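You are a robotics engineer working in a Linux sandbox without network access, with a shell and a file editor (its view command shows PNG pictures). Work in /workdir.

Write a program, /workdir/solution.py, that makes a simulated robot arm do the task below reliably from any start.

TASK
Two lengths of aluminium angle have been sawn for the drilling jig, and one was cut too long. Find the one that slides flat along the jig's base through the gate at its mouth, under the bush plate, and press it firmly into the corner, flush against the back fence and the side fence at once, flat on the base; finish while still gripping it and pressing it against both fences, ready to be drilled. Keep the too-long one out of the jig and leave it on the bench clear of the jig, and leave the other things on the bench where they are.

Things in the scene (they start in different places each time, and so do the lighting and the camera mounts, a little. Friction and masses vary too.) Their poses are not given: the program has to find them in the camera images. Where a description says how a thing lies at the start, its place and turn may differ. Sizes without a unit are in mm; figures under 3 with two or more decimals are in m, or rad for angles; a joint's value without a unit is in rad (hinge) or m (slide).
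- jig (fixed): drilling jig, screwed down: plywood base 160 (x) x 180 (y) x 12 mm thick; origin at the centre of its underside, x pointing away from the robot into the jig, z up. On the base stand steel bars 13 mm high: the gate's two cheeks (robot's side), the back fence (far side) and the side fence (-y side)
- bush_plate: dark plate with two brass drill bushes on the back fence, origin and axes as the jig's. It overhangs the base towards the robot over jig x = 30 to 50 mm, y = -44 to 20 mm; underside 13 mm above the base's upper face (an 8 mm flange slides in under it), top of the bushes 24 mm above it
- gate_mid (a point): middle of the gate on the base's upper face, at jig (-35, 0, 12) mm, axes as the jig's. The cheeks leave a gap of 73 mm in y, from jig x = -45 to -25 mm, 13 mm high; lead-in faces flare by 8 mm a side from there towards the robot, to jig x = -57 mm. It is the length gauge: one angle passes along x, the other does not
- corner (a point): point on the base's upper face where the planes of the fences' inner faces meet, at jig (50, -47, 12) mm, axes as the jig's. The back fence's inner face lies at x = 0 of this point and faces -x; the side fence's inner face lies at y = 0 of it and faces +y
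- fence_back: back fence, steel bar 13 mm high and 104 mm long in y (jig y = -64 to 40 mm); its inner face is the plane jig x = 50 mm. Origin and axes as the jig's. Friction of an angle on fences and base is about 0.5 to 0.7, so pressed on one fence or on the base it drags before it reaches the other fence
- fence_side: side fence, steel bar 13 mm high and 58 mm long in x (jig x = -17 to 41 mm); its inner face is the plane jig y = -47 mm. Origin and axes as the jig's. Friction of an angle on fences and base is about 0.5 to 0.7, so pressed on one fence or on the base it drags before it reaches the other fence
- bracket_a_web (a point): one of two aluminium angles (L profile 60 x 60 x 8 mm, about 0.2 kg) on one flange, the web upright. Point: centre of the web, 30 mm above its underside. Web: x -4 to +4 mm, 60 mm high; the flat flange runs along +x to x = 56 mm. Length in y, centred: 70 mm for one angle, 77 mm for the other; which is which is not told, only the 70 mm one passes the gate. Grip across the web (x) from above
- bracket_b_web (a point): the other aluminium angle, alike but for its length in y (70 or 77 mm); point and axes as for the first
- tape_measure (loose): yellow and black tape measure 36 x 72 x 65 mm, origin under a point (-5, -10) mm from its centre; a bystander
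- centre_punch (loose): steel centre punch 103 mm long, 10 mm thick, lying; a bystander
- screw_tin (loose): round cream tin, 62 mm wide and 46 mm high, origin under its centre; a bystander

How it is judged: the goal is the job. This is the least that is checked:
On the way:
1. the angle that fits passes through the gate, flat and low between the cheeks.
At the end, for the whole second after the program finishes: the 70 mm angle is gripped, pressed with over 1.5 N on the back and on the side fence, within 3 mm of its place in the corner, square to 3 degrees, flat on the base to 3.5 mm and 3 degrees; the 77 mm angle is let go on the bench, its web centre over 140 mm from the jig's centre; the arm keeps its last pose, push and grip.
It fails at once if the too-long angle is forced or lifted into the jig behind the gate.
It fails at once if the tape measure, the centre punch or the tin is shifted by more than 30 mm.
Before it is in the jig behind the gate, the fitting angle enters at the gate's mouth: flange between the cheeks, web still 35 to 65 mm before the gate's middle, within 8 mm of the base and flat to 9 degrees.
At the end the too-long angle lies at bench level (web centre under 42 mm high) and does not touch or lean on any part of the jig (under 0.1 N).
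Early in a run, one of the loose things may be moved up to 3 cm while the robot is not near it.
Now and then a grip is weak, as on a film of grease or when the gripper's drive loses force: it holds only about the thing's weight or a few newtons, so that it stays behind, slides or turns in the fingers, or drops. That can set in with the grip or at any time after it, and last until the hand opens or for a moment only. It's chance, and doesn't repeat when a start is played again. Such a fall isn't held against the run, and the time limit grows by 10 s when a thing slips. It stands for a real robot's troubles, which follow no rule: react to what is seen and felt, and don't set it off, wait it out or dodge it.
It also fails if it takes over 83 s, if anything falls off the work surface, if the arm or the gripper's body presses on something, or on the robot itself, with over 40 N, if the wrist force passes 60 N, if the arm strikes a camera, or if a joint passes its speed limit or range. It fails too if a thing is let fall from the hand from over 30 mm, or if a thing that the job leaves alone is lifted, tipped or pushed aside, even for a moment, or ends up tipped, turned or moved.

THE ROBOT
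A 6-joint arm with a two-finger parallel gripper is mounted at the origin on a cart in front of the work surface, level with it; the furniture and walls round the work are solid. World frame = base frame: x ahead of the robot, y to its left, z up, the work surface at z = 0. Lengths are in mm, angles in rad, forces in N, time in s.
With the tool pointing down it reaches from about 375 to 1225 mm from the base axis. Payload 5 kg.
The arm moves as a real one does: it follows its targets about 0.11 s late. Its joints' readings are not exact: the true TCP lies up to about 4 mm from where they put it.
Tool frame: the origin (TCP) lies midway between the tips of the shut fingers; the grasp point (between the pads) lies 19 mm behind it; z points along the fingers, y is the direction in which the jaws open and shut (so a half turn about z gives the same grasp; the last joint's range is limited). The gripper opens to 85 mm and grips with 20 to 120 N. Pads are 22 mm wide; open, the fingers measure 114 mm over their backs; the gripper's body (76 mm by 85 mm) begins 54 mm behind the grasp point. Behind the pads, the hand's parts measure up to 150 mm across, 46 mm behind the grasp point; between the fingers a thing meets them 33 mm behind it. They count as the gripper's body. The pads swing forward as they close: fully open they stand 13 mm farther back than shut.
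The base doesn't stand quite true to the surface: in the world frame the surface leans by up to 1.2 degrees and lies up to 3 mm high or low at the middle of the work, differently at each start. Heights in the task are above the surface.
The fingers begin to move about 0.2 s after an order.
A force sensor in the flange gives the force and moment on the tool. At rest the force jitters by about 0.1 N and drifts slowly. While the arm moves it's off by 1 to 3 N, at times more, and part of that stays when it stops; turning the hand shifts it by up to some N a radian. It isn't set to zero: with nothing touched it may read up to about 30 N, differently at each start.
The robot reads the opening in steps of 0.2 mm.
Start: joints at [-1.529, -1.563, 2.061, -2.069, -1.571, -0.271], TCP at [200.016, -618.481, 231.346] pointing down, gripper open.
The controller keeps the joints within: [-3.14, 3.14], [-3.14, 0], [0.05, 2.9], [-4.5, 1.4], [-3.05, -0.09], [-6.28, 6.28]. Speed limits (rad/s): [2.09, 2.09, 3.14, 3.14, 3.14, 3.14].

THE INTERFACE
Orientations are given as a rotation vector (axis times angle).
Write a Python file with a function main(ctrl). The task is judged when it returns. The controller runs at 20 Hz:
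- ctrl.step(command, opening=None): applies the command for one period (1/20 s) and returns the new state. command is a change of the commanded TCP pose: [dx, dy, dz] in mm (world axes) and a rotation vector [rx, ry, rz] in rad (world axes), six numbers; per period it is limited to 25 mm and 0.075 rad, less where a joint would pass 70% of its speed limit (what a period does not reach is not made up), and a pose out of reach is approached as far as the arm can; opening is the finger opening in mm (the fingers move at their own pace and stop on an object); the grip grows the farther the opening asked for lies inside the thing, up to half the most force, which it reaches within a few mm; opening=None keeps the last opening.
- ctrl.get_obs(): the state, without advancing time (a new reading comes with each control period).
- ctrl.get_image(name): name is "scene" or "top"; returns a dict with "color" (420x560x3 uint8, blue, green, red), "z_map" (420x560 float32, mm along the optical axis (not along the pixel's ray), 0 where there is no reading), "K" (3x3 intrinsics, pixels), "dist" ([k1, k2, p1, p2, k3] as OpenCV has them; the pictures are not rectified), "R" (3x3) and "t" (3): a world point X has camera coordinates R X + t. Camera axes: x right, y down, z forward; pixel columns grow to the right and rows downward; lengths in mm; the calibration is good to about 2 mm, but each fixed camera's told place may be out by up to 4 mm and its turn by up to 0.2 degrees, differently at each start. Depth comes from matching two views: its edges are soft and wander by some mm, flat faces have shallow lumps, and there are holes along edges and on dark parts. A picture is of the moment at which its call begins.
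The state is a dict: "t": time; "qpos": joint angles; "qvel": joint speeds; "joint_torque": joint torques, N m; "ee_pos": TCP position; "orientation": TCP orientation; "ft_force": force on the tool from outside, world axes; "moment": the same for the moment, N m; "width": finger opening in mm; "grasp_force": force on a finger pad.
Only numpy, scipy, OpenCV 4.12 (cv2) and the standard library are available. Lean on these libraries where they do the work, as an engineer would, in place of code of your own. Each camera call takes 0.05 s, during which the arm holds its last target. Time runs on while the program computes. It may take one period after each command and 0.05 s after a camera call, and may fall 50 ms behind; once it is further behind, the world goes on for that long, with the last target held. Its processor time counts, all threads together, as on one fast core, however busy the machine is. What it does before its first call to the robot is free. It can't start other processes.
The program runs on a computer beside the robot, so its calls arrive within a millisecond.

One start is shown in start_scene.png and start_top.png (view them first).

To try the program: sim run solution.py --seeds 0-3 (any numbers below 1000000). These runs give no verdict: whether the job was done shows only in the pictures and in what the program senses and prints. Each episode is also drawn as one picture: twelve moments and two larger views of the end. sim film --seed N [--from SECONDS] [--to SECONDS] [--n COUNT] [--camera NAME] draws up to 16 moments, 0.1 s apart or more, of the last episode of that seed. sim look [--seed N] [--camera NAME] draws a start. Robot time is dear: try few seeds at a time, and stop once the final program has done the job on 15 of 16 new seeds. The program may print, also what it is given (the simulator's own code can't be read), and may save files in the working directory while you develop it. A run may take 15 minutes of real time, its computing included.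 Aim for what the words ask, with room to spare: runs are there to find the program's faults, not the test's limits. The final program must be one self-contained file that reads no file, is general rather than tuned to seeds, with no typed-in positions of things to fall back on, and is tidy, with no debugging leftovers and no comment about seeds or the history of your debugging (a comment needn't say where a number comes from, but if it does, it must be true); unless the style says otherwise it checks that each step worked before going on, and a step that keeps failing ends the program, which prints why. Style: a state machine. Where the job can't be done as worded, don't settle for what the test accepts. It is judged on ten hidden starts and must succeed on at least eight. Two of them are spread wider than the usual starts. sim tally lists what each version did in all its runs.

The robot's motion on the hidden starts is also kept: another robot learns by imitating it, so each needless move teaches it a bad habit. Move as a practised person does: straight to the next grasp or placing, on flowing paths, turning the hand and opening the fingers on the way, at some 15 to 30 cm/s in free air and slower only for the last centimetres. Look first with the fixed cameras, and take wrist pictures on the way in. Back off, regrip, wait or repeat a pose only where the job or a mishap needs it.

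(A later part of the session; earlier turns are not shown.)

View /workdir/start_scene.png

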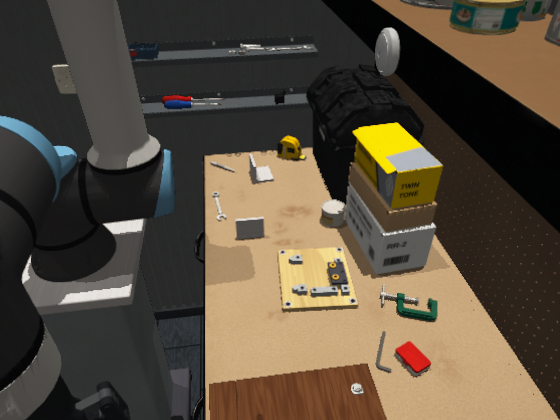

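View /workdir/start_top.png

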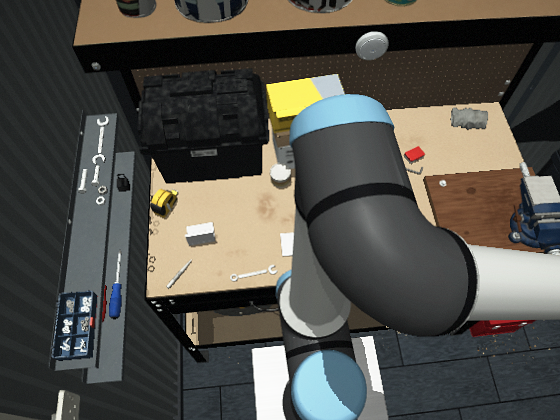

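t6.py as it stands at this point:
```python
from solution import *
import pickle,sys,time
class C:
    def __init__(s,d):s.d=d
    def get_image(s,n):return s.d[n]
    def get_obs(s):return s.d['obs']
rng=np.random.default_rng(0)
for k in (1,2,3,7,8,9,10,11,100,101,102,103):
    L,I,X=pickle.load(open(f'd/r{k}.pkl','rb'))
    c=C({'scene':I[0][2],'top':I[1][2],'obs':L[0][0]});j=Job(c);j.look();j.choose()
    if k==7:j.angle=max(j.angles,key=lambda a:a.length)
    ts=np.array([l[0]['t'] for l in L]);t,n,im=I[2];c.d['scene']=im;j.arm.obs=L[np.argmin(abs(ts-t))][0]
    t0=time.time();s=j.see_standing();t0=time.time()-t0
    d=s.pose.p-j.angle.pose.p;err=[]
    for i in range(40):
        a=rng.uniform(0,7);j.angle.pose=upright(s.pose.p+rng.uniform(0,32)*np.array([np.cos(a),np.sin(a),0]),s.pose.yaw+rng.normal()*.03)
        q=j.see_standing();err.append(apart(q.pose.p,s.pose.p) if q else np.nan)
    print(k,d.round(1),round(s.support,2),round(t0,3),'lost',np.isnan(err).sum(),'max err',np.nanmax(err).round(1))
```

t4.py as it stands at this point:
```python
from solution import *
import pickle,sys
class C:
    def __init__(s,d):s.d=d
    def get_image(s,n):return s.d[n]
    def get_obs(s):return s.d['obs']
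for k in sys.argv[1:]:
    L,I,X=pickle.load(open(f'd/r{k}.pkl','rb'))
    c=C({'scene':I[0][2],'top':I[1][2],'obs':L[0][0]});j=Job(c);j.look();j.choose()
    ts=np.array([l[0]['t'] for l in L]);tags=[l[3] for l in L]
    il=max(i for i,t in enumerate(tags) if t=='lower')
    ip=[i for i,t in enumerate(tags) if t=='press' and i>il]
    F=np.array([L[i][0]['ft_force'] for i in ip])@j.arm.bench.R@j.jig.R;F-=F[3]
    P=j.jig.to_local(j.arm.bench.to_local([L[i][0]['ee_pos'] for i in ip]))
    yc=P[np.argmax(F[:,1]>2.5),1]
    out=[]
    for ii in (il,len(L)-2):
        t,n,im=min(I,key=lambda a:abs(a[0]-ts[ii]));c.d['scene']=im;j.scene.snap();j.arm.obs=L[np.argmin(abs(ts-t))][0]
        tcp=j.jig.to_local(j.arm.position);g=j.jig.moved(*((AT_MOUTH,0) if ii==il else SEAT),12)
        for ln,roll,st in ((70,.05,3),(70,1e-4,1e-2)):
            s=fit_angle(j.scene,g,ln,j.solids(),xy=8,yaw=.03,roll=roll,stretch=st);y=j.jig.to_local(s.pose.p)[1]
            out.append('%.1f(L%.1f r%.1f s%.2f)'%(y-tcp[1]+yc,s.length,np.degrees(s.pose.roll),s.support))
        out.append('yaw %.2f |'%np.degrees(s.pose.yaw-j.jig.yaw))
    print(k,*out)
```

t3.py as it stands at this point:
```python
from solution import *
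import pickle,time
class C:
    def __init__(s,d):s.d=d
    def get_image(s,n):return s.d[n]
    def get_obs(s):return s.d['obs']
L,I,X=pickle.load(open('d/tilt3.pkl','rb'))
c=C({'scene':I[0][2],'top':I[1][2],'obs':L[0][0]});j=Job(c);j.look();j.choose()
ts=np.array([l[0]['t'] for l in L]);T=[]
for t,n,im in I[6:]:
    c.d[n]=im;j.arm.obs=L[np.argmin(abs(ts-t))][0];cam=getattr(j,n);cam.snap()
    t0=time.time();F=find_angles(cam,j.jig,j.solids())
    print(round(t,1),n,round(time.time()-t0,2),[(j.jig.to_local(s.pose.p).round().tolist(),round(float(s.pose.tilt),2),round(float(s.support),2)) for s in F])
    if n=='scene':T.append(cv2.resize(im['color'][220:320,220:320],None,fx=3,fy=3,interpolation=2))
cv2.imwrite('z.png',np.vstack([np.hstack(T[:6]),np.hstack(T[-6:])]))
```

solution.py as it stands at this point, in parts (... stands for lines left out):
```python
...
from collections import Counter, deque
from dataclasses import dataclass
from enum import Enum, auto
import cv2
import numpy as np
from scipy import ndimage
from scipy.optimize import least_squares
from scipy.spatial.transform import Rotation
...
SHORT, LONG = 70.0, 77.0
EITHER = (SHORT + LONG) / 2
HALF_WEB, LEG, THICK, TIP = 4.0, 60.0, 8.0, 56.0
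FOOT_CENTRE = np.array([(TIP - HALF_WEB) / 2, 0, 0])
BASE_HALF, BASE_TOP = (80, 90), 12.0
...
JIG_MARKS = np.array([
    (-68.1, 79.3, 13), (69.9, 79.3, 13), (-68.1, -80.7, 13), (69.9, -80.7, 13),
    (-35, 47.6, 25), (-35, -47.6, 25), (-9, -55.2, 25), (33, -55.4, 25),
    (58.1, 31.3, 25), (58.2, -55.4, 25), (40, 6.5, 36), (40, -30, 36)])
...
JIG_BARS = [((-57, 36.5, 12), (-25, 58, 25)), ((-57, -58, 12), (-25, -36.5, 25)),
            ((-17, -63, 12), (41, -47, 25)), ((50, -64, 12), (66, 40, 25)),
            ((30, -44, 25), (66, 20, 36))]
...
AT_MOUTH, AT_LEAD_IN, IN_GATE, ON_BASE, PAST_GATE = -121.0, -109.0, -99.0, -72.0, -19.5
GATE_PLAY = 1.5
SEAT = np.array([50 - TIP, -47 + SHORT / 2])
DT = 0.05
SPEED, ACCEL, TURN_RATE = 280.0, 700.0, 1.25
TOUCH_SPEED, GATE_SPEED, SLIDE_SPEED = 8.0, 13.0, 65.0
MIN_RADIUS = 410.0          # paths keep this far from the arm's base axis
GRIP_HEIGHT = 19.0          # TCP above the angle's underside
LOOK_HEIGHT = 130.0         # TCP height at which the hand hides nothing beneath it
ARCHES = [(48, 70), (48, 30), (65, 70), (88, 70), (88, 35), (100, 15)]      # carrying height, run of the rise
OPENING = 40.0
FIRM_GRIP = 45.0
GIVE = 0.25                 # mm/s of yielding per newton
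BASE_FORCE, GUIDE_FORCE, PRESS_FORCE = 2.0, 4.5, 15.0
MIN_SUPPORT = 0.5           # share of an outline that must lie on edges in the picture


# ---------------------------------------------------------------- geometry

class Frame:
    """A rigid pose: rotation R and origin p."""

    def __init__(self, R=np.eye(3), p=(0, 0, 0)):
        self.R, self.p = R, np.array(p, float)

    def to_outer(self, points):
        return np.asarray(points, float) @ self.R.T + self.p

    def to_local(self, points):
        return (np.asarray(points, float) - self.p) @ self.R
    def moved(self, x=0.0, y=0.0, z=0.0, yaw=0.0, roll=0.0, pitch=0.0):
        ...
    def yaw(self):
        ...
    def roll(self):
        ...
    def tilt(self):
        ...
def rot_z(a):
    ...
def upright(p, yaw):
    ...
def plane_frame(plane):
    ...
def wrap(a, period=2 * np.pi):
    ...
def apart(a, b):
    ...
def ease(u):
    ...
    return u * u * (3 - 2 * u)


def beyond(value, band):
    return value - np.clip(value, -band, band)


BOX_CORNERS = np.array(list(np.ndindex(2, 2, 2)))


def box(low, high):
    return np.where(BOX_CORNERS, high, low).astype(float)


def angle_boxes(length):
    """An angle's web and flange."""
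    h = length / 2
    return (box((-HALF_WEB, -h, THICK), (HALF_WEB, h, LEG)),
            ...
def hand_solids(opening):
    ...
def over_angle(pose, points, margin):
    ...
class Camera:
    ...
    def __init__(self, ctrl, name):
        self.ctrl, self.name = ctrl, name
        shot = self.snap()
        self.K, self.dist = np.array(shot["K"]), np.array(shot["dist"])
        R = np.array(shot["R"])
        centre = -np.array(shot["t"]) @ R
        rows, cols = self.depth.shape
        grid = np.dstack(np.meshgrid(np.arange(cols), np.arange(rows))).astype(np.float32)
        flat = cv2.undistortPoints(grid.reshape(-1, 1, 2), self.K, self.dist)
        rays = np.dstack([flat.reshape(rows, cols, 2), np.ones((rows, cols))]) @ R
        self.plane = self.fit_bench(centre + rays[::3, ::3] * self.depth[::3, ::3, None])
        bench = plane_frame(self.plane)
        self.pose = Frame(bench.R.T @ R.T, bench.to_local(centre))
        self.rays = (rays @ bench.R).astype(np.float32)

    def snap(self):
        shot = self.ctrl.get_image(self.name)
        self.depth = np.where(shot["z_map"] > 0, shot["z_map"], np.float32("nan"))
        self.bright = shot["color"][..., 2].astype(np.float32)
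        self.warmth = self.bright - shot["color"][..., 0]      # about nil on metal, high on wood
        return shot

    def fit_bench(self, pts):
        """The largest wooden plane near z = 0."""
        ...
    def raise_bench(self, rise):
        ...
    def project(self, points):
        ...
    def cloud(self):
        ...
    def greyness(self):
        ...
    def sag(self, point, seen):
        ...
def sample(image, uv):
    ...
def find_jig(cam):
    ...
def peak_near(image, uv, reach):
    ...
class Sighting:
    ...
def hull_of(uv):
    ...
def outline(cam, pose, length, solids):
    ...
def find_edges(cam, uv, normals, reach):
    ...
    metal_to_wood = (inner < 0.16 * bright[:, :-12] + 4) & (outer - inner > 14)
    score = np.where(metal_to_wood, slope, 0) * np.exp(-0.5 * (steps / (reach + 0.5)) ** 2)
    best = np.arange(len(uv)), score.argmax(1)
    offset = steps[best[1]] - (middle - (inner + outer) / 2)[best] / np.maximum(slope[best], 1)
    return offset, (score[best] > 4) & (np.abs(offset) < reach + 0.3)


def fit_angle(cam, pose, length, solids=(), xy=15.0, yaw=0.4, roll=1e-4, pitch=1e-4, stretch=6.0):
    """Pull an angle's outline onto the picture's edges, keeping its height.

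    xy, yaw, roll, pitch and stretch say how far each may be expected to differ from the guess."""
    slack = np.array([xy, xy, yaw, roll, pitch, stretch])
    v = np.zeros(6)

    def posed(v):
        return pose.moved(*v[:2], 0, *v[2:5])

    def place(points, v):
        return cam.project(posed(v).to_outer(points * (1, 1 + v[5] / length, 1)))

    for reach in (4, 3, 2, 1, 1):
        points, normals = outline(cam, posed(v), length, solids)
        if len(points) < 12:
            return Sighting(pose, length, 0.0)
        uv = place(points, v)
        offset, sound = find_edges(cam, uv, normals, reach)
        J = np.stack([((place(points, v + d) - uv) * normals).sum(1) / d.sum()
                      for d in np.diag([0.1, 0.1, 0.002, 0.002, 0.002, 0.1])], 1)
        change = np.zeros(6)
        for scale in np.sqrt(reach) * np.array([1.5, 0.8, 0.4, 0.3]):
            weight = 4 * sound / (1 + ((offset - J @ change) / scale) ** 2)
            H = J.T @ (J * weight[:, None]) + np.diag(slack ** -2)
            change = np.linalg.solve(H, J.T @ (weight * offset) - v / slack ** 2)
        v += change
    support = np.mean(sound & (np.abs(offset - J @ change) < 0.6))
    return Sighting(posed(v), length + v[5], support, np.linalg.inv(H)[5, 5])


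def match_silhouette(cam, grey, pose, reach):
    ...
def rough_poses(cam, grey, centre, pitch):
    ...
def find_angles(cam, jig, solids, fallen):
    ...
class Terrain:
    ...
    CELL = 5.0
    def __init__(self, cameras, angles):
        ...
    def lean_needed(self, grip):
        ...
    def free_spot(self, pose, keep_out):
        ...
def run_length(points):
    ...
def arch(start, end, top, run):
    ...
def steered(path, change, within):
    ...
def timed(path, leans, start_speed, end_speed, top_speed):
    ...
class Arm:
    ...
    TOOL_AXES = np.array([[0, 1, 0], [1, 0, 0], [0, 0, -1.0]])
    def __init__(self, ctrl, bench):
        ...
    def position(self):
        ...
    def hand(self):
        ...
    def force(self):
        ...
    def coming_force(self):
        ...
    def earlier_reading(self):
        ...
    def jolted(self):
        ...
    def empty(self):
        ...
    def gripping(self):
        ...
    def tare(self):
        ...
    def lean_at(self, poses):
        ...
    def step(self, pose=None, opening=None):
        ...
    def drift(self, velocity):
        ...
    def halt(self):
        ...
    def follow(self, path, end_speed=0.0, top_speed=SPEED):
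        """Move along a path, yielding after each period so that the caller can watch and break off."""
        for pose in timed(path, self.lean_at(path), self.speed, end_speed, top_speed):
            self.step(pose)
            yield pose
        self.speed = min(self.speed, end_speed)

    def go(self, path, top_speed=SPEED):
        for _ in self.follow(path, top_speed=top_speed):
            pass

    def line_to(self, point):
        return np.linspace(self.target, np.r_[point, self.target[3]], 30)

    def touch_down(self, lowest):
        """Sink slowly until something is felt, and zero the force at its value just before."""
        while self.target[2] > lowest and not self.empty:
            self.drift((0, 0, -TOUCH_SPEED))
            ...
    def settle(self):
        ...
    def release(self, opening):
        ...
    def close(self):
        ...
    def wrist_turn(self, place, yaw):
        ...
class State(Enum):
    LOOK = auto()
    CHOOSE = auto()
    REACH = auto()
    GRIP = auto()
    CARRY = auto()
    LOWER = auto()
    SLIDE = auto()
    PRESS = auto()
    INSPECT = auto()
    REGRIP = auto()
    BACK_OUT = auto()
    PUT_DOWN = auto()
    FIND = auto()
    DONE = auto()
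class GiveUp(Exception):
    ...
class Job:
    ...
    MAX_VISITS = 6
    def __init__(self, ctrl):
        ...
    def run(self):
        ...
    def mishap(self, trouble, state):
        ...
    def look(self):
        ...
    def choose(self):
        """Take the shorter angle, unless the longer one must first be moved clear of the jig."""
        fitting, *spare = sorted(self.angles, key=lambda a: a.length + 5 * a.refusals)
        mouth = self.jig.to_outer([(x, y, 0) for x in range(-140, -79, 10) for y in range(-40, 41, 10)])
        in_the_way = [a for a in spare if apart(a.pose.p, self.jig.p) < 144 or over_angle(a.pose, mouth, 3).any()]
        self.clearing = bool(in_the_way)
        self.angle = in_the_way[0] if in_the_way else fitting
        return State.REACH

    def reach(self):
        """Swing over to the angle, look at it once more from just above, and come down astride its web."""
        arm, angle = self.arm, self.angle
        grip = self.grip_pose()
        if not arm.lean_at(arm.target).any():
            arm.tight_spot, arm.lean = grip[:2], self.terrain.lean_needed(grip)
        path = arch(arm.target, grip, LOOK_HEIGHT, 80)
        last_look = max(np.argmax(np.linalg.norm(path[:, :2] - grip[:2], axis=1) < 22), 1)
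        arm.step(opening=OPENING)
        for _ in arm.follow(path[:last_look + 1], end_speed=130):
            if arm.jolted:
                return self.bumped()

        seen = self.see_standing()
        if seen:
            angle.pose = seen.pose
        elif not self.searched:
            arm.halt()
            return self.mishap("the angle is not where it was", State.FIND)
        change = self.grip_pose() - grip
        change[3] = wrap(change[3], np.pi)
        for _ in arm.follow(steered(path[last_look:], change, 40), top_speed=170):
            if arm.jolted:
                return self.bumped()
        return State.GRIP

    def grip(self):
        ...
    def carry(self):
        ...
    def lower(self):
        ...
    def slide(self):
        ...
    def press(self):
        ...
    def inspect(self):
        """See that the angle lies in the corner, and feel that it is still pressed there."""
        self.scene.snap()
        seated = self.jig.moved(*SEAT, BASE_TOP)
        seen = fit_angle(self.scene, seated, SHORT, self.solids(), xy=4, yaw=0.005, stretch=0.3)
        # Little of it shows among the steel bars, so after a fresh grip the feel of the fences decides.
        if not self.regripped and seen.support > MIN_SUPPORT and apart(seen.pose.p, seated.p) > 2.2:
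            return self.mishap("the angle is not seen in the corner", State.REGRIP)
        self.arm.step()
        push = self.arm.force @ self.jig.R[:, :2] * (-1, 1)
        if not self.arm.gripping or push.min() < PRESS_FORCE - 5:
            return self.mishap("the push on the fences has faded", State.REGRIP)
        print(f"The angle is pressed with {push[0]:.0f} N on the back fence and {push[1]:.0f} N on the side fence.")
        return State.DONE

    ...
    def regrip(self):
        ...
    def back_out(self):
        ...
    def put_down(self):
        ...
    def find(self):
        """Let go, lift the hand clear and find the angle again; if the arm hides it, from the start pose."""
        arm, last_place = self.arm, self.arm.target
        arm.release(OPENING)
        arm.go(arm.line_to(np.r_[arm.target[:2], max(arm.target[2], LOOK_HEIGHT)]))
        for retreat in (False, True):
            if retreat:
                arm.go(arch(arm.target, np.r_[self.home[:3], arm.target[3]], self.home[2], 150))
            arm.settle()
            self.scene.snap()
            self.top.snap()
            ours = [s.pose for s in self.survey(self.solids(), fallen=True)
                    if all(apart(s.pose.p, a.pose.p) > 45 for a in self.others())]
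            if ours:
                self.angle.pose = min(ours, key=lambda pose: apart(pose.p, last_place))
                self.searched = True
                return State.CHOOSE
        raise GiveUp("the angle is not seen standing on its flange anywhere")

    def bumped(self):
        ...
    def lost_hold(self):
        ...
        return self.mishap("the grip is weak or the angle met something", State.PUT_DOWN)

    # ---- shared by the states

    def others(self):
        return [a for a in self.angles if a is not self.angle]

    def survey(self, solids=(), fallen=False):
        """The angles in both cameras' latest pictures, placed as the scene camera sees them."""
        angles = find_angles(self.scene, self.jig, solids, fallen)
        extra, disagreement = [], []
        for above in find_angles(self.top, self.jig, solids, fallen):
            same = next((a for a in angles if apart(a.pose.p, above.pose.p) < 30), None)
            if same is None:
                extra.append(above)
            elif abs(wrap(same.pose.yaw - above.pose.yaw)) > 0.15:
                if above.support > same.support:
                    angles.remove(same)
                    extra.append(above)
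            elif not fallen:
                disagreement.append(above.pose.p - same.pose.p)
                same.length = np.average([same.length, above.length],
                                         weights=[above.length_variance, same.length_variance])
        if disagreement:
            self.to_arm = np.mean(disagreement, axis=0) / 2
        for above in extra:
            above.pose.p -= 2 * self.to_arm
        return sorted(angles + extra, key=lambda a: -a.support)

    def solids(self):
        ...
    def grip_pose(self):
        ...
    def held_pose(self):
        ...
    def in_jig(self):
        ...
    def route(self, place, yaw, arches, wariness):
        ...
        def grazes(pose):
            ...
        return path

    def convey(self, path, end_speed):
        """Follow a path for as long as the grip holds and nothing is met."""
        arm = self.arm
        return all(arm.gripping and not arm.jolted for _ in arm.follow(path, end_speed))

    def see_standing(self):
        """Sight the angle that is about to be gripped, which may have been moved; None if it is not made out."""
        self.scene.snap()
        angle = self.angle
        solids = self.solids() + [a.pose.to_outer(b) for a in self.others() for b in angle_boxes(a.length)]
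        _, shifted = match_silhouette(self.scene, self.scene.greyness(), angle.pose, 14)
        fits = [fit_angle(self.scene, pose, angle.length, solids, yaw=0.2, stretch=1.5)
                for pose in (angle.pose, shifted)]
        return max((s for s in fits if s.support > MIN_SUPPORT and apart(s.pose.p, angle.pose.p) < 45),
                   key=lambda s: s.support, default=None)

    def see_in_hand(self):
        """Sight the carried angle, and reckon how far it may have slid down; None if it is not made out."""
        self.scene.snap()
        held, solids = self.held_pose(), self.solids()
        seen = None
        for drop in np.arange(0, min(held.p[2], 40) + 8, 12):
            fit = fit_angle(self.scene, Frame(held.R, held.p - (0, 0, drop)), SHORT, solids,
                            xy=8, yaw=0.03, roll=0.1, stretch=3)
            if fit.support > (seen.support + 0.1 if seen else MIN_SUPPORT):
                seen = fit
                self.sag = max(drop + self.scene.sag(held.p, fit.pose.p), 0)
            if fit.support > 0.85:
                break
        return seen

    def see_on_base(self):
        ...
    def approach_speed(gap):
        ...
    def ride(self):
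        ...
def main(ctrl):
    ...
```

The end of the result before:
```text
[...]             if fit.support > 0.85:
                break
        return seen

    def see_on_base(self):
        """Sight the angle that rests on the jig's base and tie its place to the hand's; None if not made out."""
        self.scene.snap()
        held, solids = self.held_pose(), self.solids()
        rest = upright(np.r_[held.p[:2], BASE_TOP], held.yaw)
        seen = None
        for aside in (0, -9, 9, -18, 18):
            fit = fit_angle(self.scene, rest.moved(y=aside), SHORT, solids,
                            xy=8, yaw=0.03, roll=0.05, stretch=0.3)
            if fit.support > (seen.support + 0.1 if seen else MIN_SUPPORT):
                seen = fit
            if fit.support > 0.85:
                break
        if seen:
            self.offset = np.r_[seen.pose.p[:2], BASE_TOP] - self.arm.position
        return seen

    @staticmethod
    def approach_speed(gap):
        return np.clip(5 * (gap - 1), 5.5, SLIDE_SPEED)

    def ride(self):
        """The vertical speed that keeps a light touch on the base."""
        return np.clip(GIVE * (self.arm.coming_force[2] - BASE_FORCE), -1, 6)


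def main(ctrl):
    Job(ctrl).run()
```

```bash
cd /workdir; cat > t7.py <<'E'
from solution import *
import pickle
class C:
    def __init__(s,d):s.d=d
    def get_image(s,n):return s.d[n]
    def get_obs(s):return s.d['obs']
D=[pickle.load(open(f'd/s{k}.pkl','rb')) for k in range(16)]
for k in (100,101,102,103):
    L,I,X=pickle.load(open(f'd/r{k}.pkl','rb'));D.append({'scene':I[0][2],'top':I[1][2],'obs':L[0][0]})
A=[];B=[];ref=[]
for d in D:
    j=Job(C(d));j.look();j.choose();c=j.scene;r=c.warmth/(c.bright+5);ref.append((j.angle.pose.p,j.jig.p))
    A.append(np.median(sample(r,c.project(np.array([a.pose.to_outer([(0,y,35) for y in(-10,0,10)]) for a in j.angles])))))
    B.append([np.median((c.warmth/(c.bright+5))[np.abs(c.cloud()[...,2])<3]) for c in (j.scene,j.top)])
print('metal',np.round(A,2));print('bench',np.round(B,2).T)
for name,g in (('warm',(.9,1,1.07)),('cool',(1.1,1,.93)),('dim',(.55,.55,.55)),('bright',(1.2,1.2,1.2))):
    bad=0
    for d,(p,q) in zip(D,ref):
        e=dict(d)
        for n in('scene','top'):e[n]=dict(d[n],color=np.clip(d[n]['color']*g,0,255).astype(np.uint8))
        j=Job(C(e));ok=j.look() is State.CHOOSE and j.choose() and len(j.angles)==2 and apart(j.angle.pose.p,p)<5 and apart(j.jig.p,q)<3
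        bad+=not ok
    print(name,'bad',bad,'of',len(D))
E
OMP_NUM_THREADS=1 python3 t7.py
```

```text
metal [ 0.1   0.11  0.02  0.02  0.14  0.06  0.08  0.09  0.14  0.05  0.12  0.05
  0.07 -0.01  0.05  0.06  0.03  0.07 -0.04  0.  ]
bench [[0.35 0.42 0.36 0.35 0.37 0.35 0.34 0.34 0.4  0.33 0.4  0.38 0.35 0.35
  0.37 0.36 0.39 0.35 0.34 0.34]
 [0.26 0.3  0.26 0.23 0.22 0.26 0.26 0.25 0.27 0.21 0.27 0.27 0.21 0.25
  0.25 0.18 0.24 0.18 0.24 0.21]]
0.0 s: no angle that fits is seen; next LOOK
0.0 s: no angle that fits is seen; next LOOK
0.0 s: no angle that fits is seen; next LOOK
0.0 s: no angle that fits is seen; next LOOK
0.0 s: no angle that fits is seen; next LOOK
warm bad 11 of 20
cool bad 0 of 20
dim bad 0 of 20
bright bad 0 of 20
```

```bash
cd /workdir; python3 - <<'E'
s=open('solution.py').read()
def rep(a,b,n=1):
    global s
    assert s.count(a)==n,(s.count(a),a)
    s=s.replace(a,b)
rep('''        self.ctrl, self.name = ctrl, name
        shot = self.snap()
''','''        self.ctrl, self.name, self.blue_gain = ctrl, name, 1.0
        shot = self.snap()
''')
rep('''        self.rays = (rays @ bench.R).astype(np.float32)
''','''        self.rays = (rays @ bench.R).astype(np.float32)

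        # Under warm light metal looks like wood, so the cast is taken out by the bench's own colour.
        blue, _, red = np.median(shot["color"][np.abs(self.cloud()[..., 2]) < 3], axis=0)
        self.blue_gain = max(float(WOOD_BLUE * red / blue), 1.0)
        self.develop(shot)
''')
rep('''        shot = self.ctrl.get_image(self.name)
        self.depth =''','''        shot = self.ctrl.get_image(self.name)
        self.develop(shot)
        return shot

    def develop(self, shot):
        blue, _, self.bright = cv2.split(shot["color"].astype(np.float32))
        self.warmth = self.bright - self.blue_gain * blue       # about nil on metal, high on wood
        self.depth =''')
rep('''        self.bright = shot["color"][..., 2].astype(np.float32)
        self.warmth = self.bright - shot["color"][..., 0]      # about nil on metal, high on wood
        return shot
''','')
rep('''MIN_SUPPORT = 0.5 ''','''WOOD_BLUE = 0.68            # blue over red of the bench top, once the light's cast is taken out
MIN_SUPPORT = 0.5 ''')
rep('''

BOX_CORNERS = np.array(list(np.ndindex(2, 2, 2)))

''','\n')
rep('''

# ---------------------------------------------------------------- geometry
''','''

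# ---------------------------------------------------------------- geometry

BOX_CORNERS = np.array(list(np.ndindex(2, 2, 2)))

''')
rep('def fit_angle(cam, pose, length, solids=(),','def fit_angle(cam, pose, length, solids,')
rep('''    def line_to(self, point):
''','''    def line_to(self, point):
''')
rep('''            self.step(pose)
            yield pose
''','''            self.step(pose)
            yield
''')
rep('FIRM_GRIP = 45.0\n','FIRM_GRIP = 45.0            # pad force below which the grip counts as weak\n')
rep('OPENING = 40.0\n','OPENING = 40.0              # of the fingers as they come down astride a web\n')
open('solution.py','w').write(s)
E
OMP_NUM_THREADS=1 python3 t7.py; OMP_NUM_THREADS=1 python3 t2.py | cut -c1-80;OMP_NUM_THREADS=1 python3 t6.py; python3 t4.py 1 8 9 10 11 100 101 102; OMP_NUM_THREADS=1 python3 t3.py | head -8
```

```text
metal [ 0.04 -0.05 -0.06 -0.03  0.06 -0.    0.04  0.04  0.02  0.02 -0.02 -0.04
  0.01 -0.07 -0.04 -0.   -0.09  0.01 -0.09 -0.04]
bench [[0.31 0.31 0.31 0.32 0.31 0.31 0.31 0.31 0.31 0.31 0.31 0.31 0.31 0.31
  0.31 0.31 0.31 0.31 0.31 0.31]
 [0.26 0.3  0.26 0.23 0.22 0.26 0.26 0.25 0.27 0.21 0.27 0.27 0.21 0.25
  0.25 0.18 0.24 0.18 0.24 0.21]]
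warm bad 0 of 20
cool bad 0 of 20
dim bad 0 of 20
bright bad 0 of 20
0 CHOOSE 0.53 0.002 [(76.5, 1.0), (68.5, 0.97)] [ 0.8 -2.1  0. ] False [ 0. -0. 
1 CHOOSE 0.47 0.002 [(67.9, 0.99), (75.5, 0.94)] [-3.2 -0.3  0. ] False [-0.  0.
2 CHOOSE 0.47 0.003 [(71.3, 0.99), (76.5, 0.74)] [ 3.2 -1.7  0. ] False [ 0. -0.
3 CHOOSE 0.57 0.003 [(75.7, 1.0), (68.8, 1.0)] [-0.5 -1.3  0. ] False [ 0. -0.  
4 CHOOSE 0.59 0.003 [(68.5, 1.0), (75.6, 0.97)] [ 0.3 -2.2  0. ] False [-0. -0. 
5 CHOOSE 0.55 0.005 [(68.5, 0.98), (76.3, 0.97)] [ 0.  -2.6  0. ] False [ 0. -0.
6 CHOOSE 0.47 0.005 [(75.8, 1.0), (69.1, 0.99)] [ 0.1 -1.4  0. ] False [ 0. -0. 
7 CHOOSE 0.41 0.003 [(68.2, 0.98), (76.3, 0.63)] [ 1.5 -1.9  0. ] False [0. 0. 0
8 CHOOSE 0.47 0.008 [(75.7, 0.97), (68.9, 0.96)] [-1.1 -2.6  0. ] False [0.27 0.
9 CHOOSE 0.52 0.006 [(76.4, 0.99), (69.4, 0.95)] [ 4.4 -2.5  0. ] False [0. 0. 0
10 CHOOSE 0.51 0.003 [(76.6, 1.0), (69.3, 0.99)] [ 1.2 -1.2  0. ] False [ 0. -0.
11 CHOOSE 0.41 0.007 [(76.9, 0.98), (70.1, 0.98)] [-0.1 -0.1  0. ] False [ 0.01 
12 CHOOSE 0.47 0.003 [(69.4, 1.0), (75.7, 0.94)] [-1.5 -2.1  0. ] False [-0. -0.
13 CHOOSE 0.41 0.003 [(76.6, 1.0), (69.9, 1.0)] [ 1.9 -1.7  0. ] False [-0. -0. 
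14 CHOOSE 0.44 0.005 [(69.1, 1.0), (76.2, 0.99)] [-0.9  0.2  0. ] False [-0. -0.
15 CHOOSE 0.41 0.005 [(75.3, 0.98), (68.7, 0.97)] [0.4 0.6 0. ] False [ 0. -0.  
7.275 [-122.5   -2.6   23.7] [-120.3    0.2   42.7] [-0.2 -1.1] 1.0 5.0473816780
9.475 [-122.    -2.9   12. ] [-119.7   -0.2   31.2] [ 0.2 -0.5] 1.0 5.0473816780
16.325 [-18.8  -1.4  12. ] [-16.2   1.1  32. ] [ 0. -1.] 0.9714285714285714 5.04
22.875 [ -6.  -11.8  12. ] [-3.5 -9.7 31.8] [0.  0.2] 1.0 5.0473816780436085 0.0
1 [ 0.1  0.1 -0. ] 1.0 0.026 lost 0 max err 0.1
2 [0.  0.3 0. ] 0.98 0.024 lost 0 max err 0.1
3 [-0.1 -0.3 -0. ] 0.98 0.029 lost 0 max err 0.1
7 [22.8  7.1 -0. ] 0.6 0.025 lost 0 max err 0.1
8 [16.3  2.8 -0. ] 0.79 0.025 lost 0 max err 0.1
9 [-13.3  19.3   0. ] 0.93 0.025 lost 0 max err 0.1
10 [ 0.2 -0.5  0. ] 0.99 0.024 lost 0 max err 0.0
11 [  5.7 -21.    0. ] 0.98 0.031 lost 0 max err 0.1
100 [ 0.  -0.3  0. ] 1.0 0.027 lost 0 max err 0.1
101 [-23.8 -16.7  -0. ] 1.0 0.025 lost 0 max err 0.1
102 [-21.2  -4.8   0. ] 0.96 0.025 lost 0 max err 0.0
103 [-0.2 -1.6  0. ] 0.87 0.028 lost 0 max err 0.2
1 -13.4(L68.4 r0.1 s1.00) -12.6(L70.0 r0.0 s0.99) yaw 0.53 | -11.4(L70.0 r-0.2 s1.00) -11.5(L70.0 r-0.0 s1.00) yaw 0.30 |
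8 -12.7(L69.7 r0.3 s1.00) -12.7(L70.0 r0.0 s1.00) yaw 0.37 | -11.6(L70.0 r0.0 s0.00) -11.6(L70.0 r0.0 s0.00) yaw 0.00 |
9 -12.8(L69.7 r-0.1 s0.95) -12.7(L70.0 r-0.0 s0.95) yaw 0.08 | -11.6(L70.0 r0.0 s0.00) -11.6(L70.0 r0.0 s0.00) yaw 0.00 |
10 -13.2(L69.2 r-0.7 s1.00) -12.7(L70.0 r-0.0 s1.00) yaw -0.01 | -11.8(L70.0 r-0.1 s1.00) -11.7(L70.0 r-0.0 s1.00) yaw 0.50 |
11 -12.7(L69.1 r-0.0 s1.00) -12.3(L70.0 r-0.0 s1.00) yaw 0.14 | -11.3(L70.0 r-0.2 s0.94) -11.2(L70.0 r-0.0 s0.94) yaw 0.01 |
100 -12.5(L69.3 r-0.2 s0.97) -12.2(L70.0 r-0.0 s0.97) yaw 0.00 | -11.7(L70.0 r-0.2 s1.00) -11.6(L70.0 r-0.0 s1.00) yaw 0.04 |
101 -13.4(L68.9 r-0.4 s0.98) -12.7(L70.0 r-0.0 s0.96) yaw 0.44 | -11.6(L70.0 r0.0 s0.00) -11.6(L70.0 r0.0 s0.00) yaw 0.00 |
102 -12.2(L70.3 r0.0 s1.00) -12.3(L70.0 r0.0 s1.00) yaw -0.42 | -11.5(L70.0 r0.0 s0.00) -11.5(L70.0 r0.0 s0.00) yaw 0.00 |
Traceback (most recent call last):
  File "/workdir/t3.py", line 12, in <module>
    t0=time.time();F=find_angles(cam,j.jig,j.solids())
                     ~~~~~~~~~~~^^^^^^^^^^^^^^^^^^^^^^
TypeError: find_angles() missing 1 required positional argument: 'fallen'
```

```bash
cd /workdir; sim run solution.py --seeds 200-203; cat > ends.py <<'E'
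import sys,glob,cv2,numpy as np,os
T=[]
for k in sys.argv[1:]:
    f=max(glob.glob(f'pics/film_*_{k}.png'),key=os.path.getmtime);a=cv2.imread(f)
    b=cv2.resize(a[675+130:675+400,600+190:600+440],None,fx=1.8,fy=1.8,interpolation=2)
    c=cv2.resize(a[45:200,95:238],(450,486),interpolation=2)
    cv2.putText(b,k,(5,25),0,.8,(0,255,255),2);T.append(np.vstack([c,b]))
cv2.imwrite('z.png',np.hstack(T))
E
python3 ends.py 200 201 202 203
```

View /workdir/z.png

```text
seed 200: ran (16.77 s, 0.37 s of it while the program computed)
  peaks (forces smoothed over 0.04 s; joint_speed as a share of its limit): {'wrist_N': 18.39, 'joint_speed': 0.54}
  printed:
    The angle is pressed with 13 N on the back fence and 13 N on the side fence.
seed 201: ran (15.43 s, 0.28 s of it while the program computed)
  peaks (forces smoothed over 0.04 s; joint_speed as a share of its limit): {'wrist_N': 19.48, 'joint_speed': 0.34}
  printed:
    The angle is pressed with 13 N on the back fence and 13 N on the side fence.
seed 202: ran (13.97 s, 0.23 s of it while the program computed)
  peaks (forces smoothed over 0.04 s; joint_speed as a share of its limit): {'wrist_N': 18.26, 'joint_speed': 0.31}
  printed:
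    The angle is pressed with 14 N on the back fence and 13 N on the side fence.
seed 203: ran (15.59 s, 0.34 s of it while the program computed)
  peaks (forces smoothed over 0.04 s; joint_speed as a share of its limit): {'wrist_N': 18.62, 'joint_speed': 0.39}
  printed:
    The angle is pressed with 13 N on the back fence and 13 N on the side fence.
seed 200 drawn, picture: /workdir/pics/film_37_200.png
seed 201 drawn, picture: /workdir/pics/film_37_201.png
seed 202 drawn, picture: /workdir/pics/film_37_202.png
seed 203 drawn, picture: /workdir/pics/film_37_203.png
4 run
```

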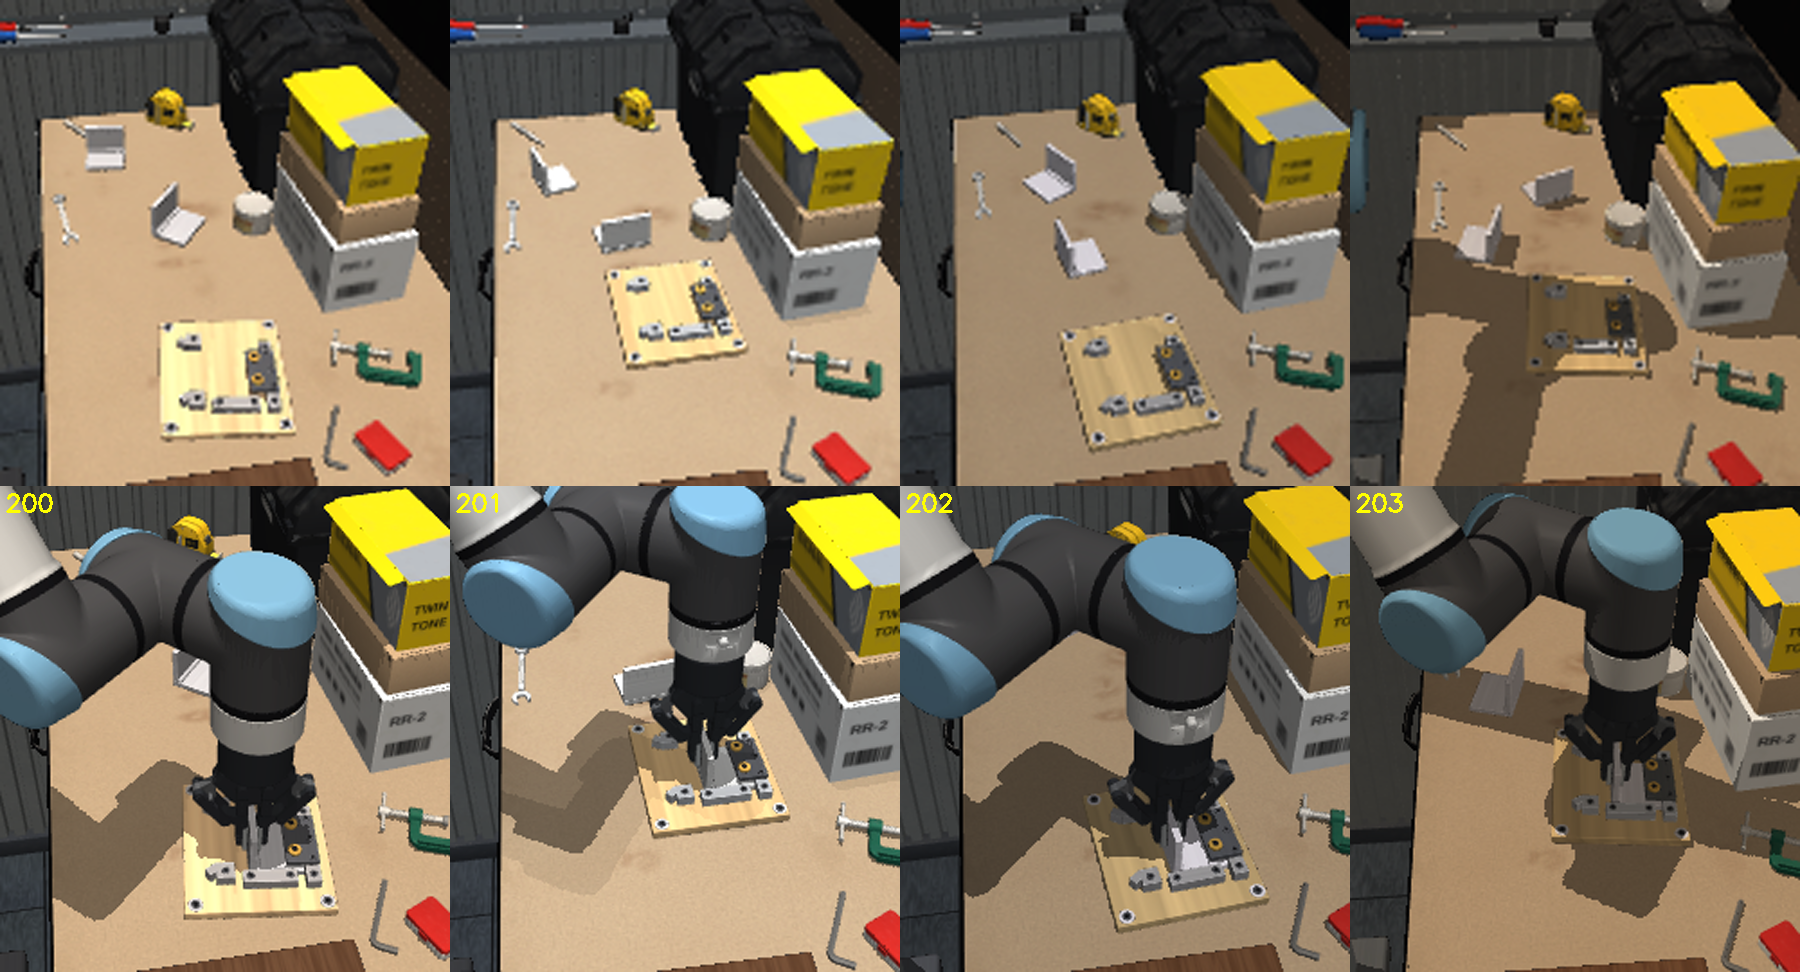

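```bash
cd /workdir; python3 - <<'E'
s=open('solution.py').read()
def rep(a,b,n=1):
    global s
    assert s.count(a)==n,(s.count(a),a)
    s=s.replace(a,b)
a=s.index('        mouth = self.jig.to_outer([(x, y, 0)');b=s.index('        self.clearing = bool(in_the_way)')
s=s[:a]+'        in_the_way = list(filter(self.crowds_jig, spare))\n'+s[b:]
rep('''    def survey(self''','''    def crowds_jig(self, angle):
        """Whether an angle stands too near to the jig to be left there, or bars the way to its mouth."""
        mouth = self.jig.to_outer(np.mgrid[-140:-79:10, -40:41:10, 0:1].reshape(3, -1).T)
        return apart(angle.pose.p, self.jig.p) < 144 or over_angle(angle.pose, mouth, 3).any()

    def survey(self''')
a=s.index('        seen = self.see_standing()');b=s.index('        change = self.grip_pose() - grip')
s=s[:a]+'''        self.scene.snap()
        for other in self.others():
            self.track(other, least_support=0.75)
            if not self.clearing and self.crowds_jig(other):
                arm.halt()
                return self.mishap("the other angle has been moved up to the jig", State.CHOOSE)
        if not self.track(angle, MIN_SUPPORT) and not self.searched:
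            arm.halt()
            return self.mishap("the angle is not where it was", State.FIND)
'''+s[b:]
a=s.index('    def see_standing');b=s.index('    def see_in_hand')
s=s[:a]+'''    def track(self, angle, least_support):
        """Update the pose of a standing angle, which may have been moved; False if it is not made out."""
        solids = self.solids() + [a.pose.to_outer(b) for a in self.angles if a is not angle
                                  for b in angle_boxes(a.length)]
        _, shifted = match_silhouette(self.scene, self.scene.greyness(), angle.pose, 14)
        guesses = [angle.pose, shifted] if apart(shifted.p, angle.pose.p) > 6 else [angle.pose]
        fits = [fit_angle(self.scene, pose, angle.length, solids, yaw=0.2, stretch=1.5) for pose in guesses]
        fits = [s for s in fits if s.support > least_support and apart(s.pose.p, angle.pose.p) < 45]
        if fits:
            angle.pose = max(fits, key=lambda s: s.support).pose
        return bool(fits)

'''+s[b:]
rep('look at it once more from just above','look at the angles once more from just above')
open('solution.py','w').write(s)
E
cat > t6.py <<'E'
from solution import *
import pickle,sys,time
class C:
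    def __init__(s,d):s.d=d
    def get_image(s,n):return s.d[n]
    def get_obs(s):return s.d['obs']
rng=np.random.default_rng(0)
for k in (1,2,3,7,8,9,10,11,100,101,102,103):
    L,I,X=pickle.load(open(f'd/r{k}.pkl','rb'))
    c=C({'scene':I[0][2],'top':I[1][2],'obs':L[0][0]});j=Job(c);j.look();j.choose()
    if k==7:j.angle=max(j.angles,key=lambda a:a.length)
    ts=np.array([l[0]['t'] for l in L]);t,n,im=I[2];c.d['scene']=im;j.arm.obs=L[np.argmin(abs(ts-t))][0]
    j.scene.snap();out=[];T=0
    for a,ms in ((j.others()[0],.75),(j.angle,.5)):
        p=a.pose;t0=time.time();ok=j.track(a,ms);T+=time.time()-t0;s=a.pose;err=[0]
        for i in range(25):
            b=rng.uniform(0,7);a.pose=upright(s.p+rng.uniform(0,32)*np.array([np.cos(b),np.sin(b),0]),s.yaw+rng.normal()*.03)
            err.append(apart(a.pose.p,s.p) if j.track(a,ms) else np.nan)
        a.pose=s;out+=[ok,(s.p-p.p).round(1),'lost',np.isnan(err).sum(),'err',np.nanmax(err).round(1),'|']
    print(k,*out,round(T,3),j.crowds_jig(j.others()[0]))
E
OMP_NUM_THREADS=1 python3 t6.py; awk 'length>120{print FNR": "length}' solution.py
```

```text
1 True [-0.4  2.4 -0. ] lost 4 err 2.9 | True [ 0.1  0.1 -0. ] lost 0 err 0.1 | 0.024 False
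2 False [0. 0. 0.] lost 25 err 0.0 | True [0.  0.3 0. ] lost 0 err 0.0 | 0.036 False
3 True [ 0.2 -0.5 -0. ] lost 0 err 0.2 | True [-0.1 -0.3 -0. ] lost 0 err 0.1 | 0.025 False
7 True [-0.   0.1  0. ] lost 0 err 0.0 | True [22.8  7.1 -0. ] lost 0 err 0.1 | 0.035 False
8 True [0. 0. 0.] lost 0 err 0.1 | True [16.3  2.8 -0. ] lost 0 err 0.1 | 0.036 False
9 True [-0.  0.  0.] lost 0 err 0.0 | True [-13.3  19.3   0. ] lost 0 err 0.1 | 0.037 False
10 True [-13.7  10.8   0. ] lost 0 err 0.1 | True [ 0.2 -0.5  0. ] lost 0 err 0.1 | 0.038 False
11 True [0.6 0.  0. ] lost 0 err 0.1 | True [  5.7 -21.    0. ] lost 0 err 0.1 | 0.035 False
100 True [-19.2   8.4   0. ] lost 0 err 0.0 | True [ 0.  -0.3  0. ] lost 0 err 0.0 | 0.042 False
101 True [-0.1  0.4  0. ] lost 0 err 0.2 | True [-23.8 -16.7  -0. ] lost 0 err 0.1 | 0.036 False
102 True [-0.1 -0.   0. ] lost 0 err 0.1 | True [-21.2  -4.8   0. ] lost 0 err 0.0 | 0.032 False
103 True [15.8 20.9 -0. ] lost 0 err 0.1 | True [-0.2 -1.4  0. ] lost 0 err 0.3 | 0.032 False
```

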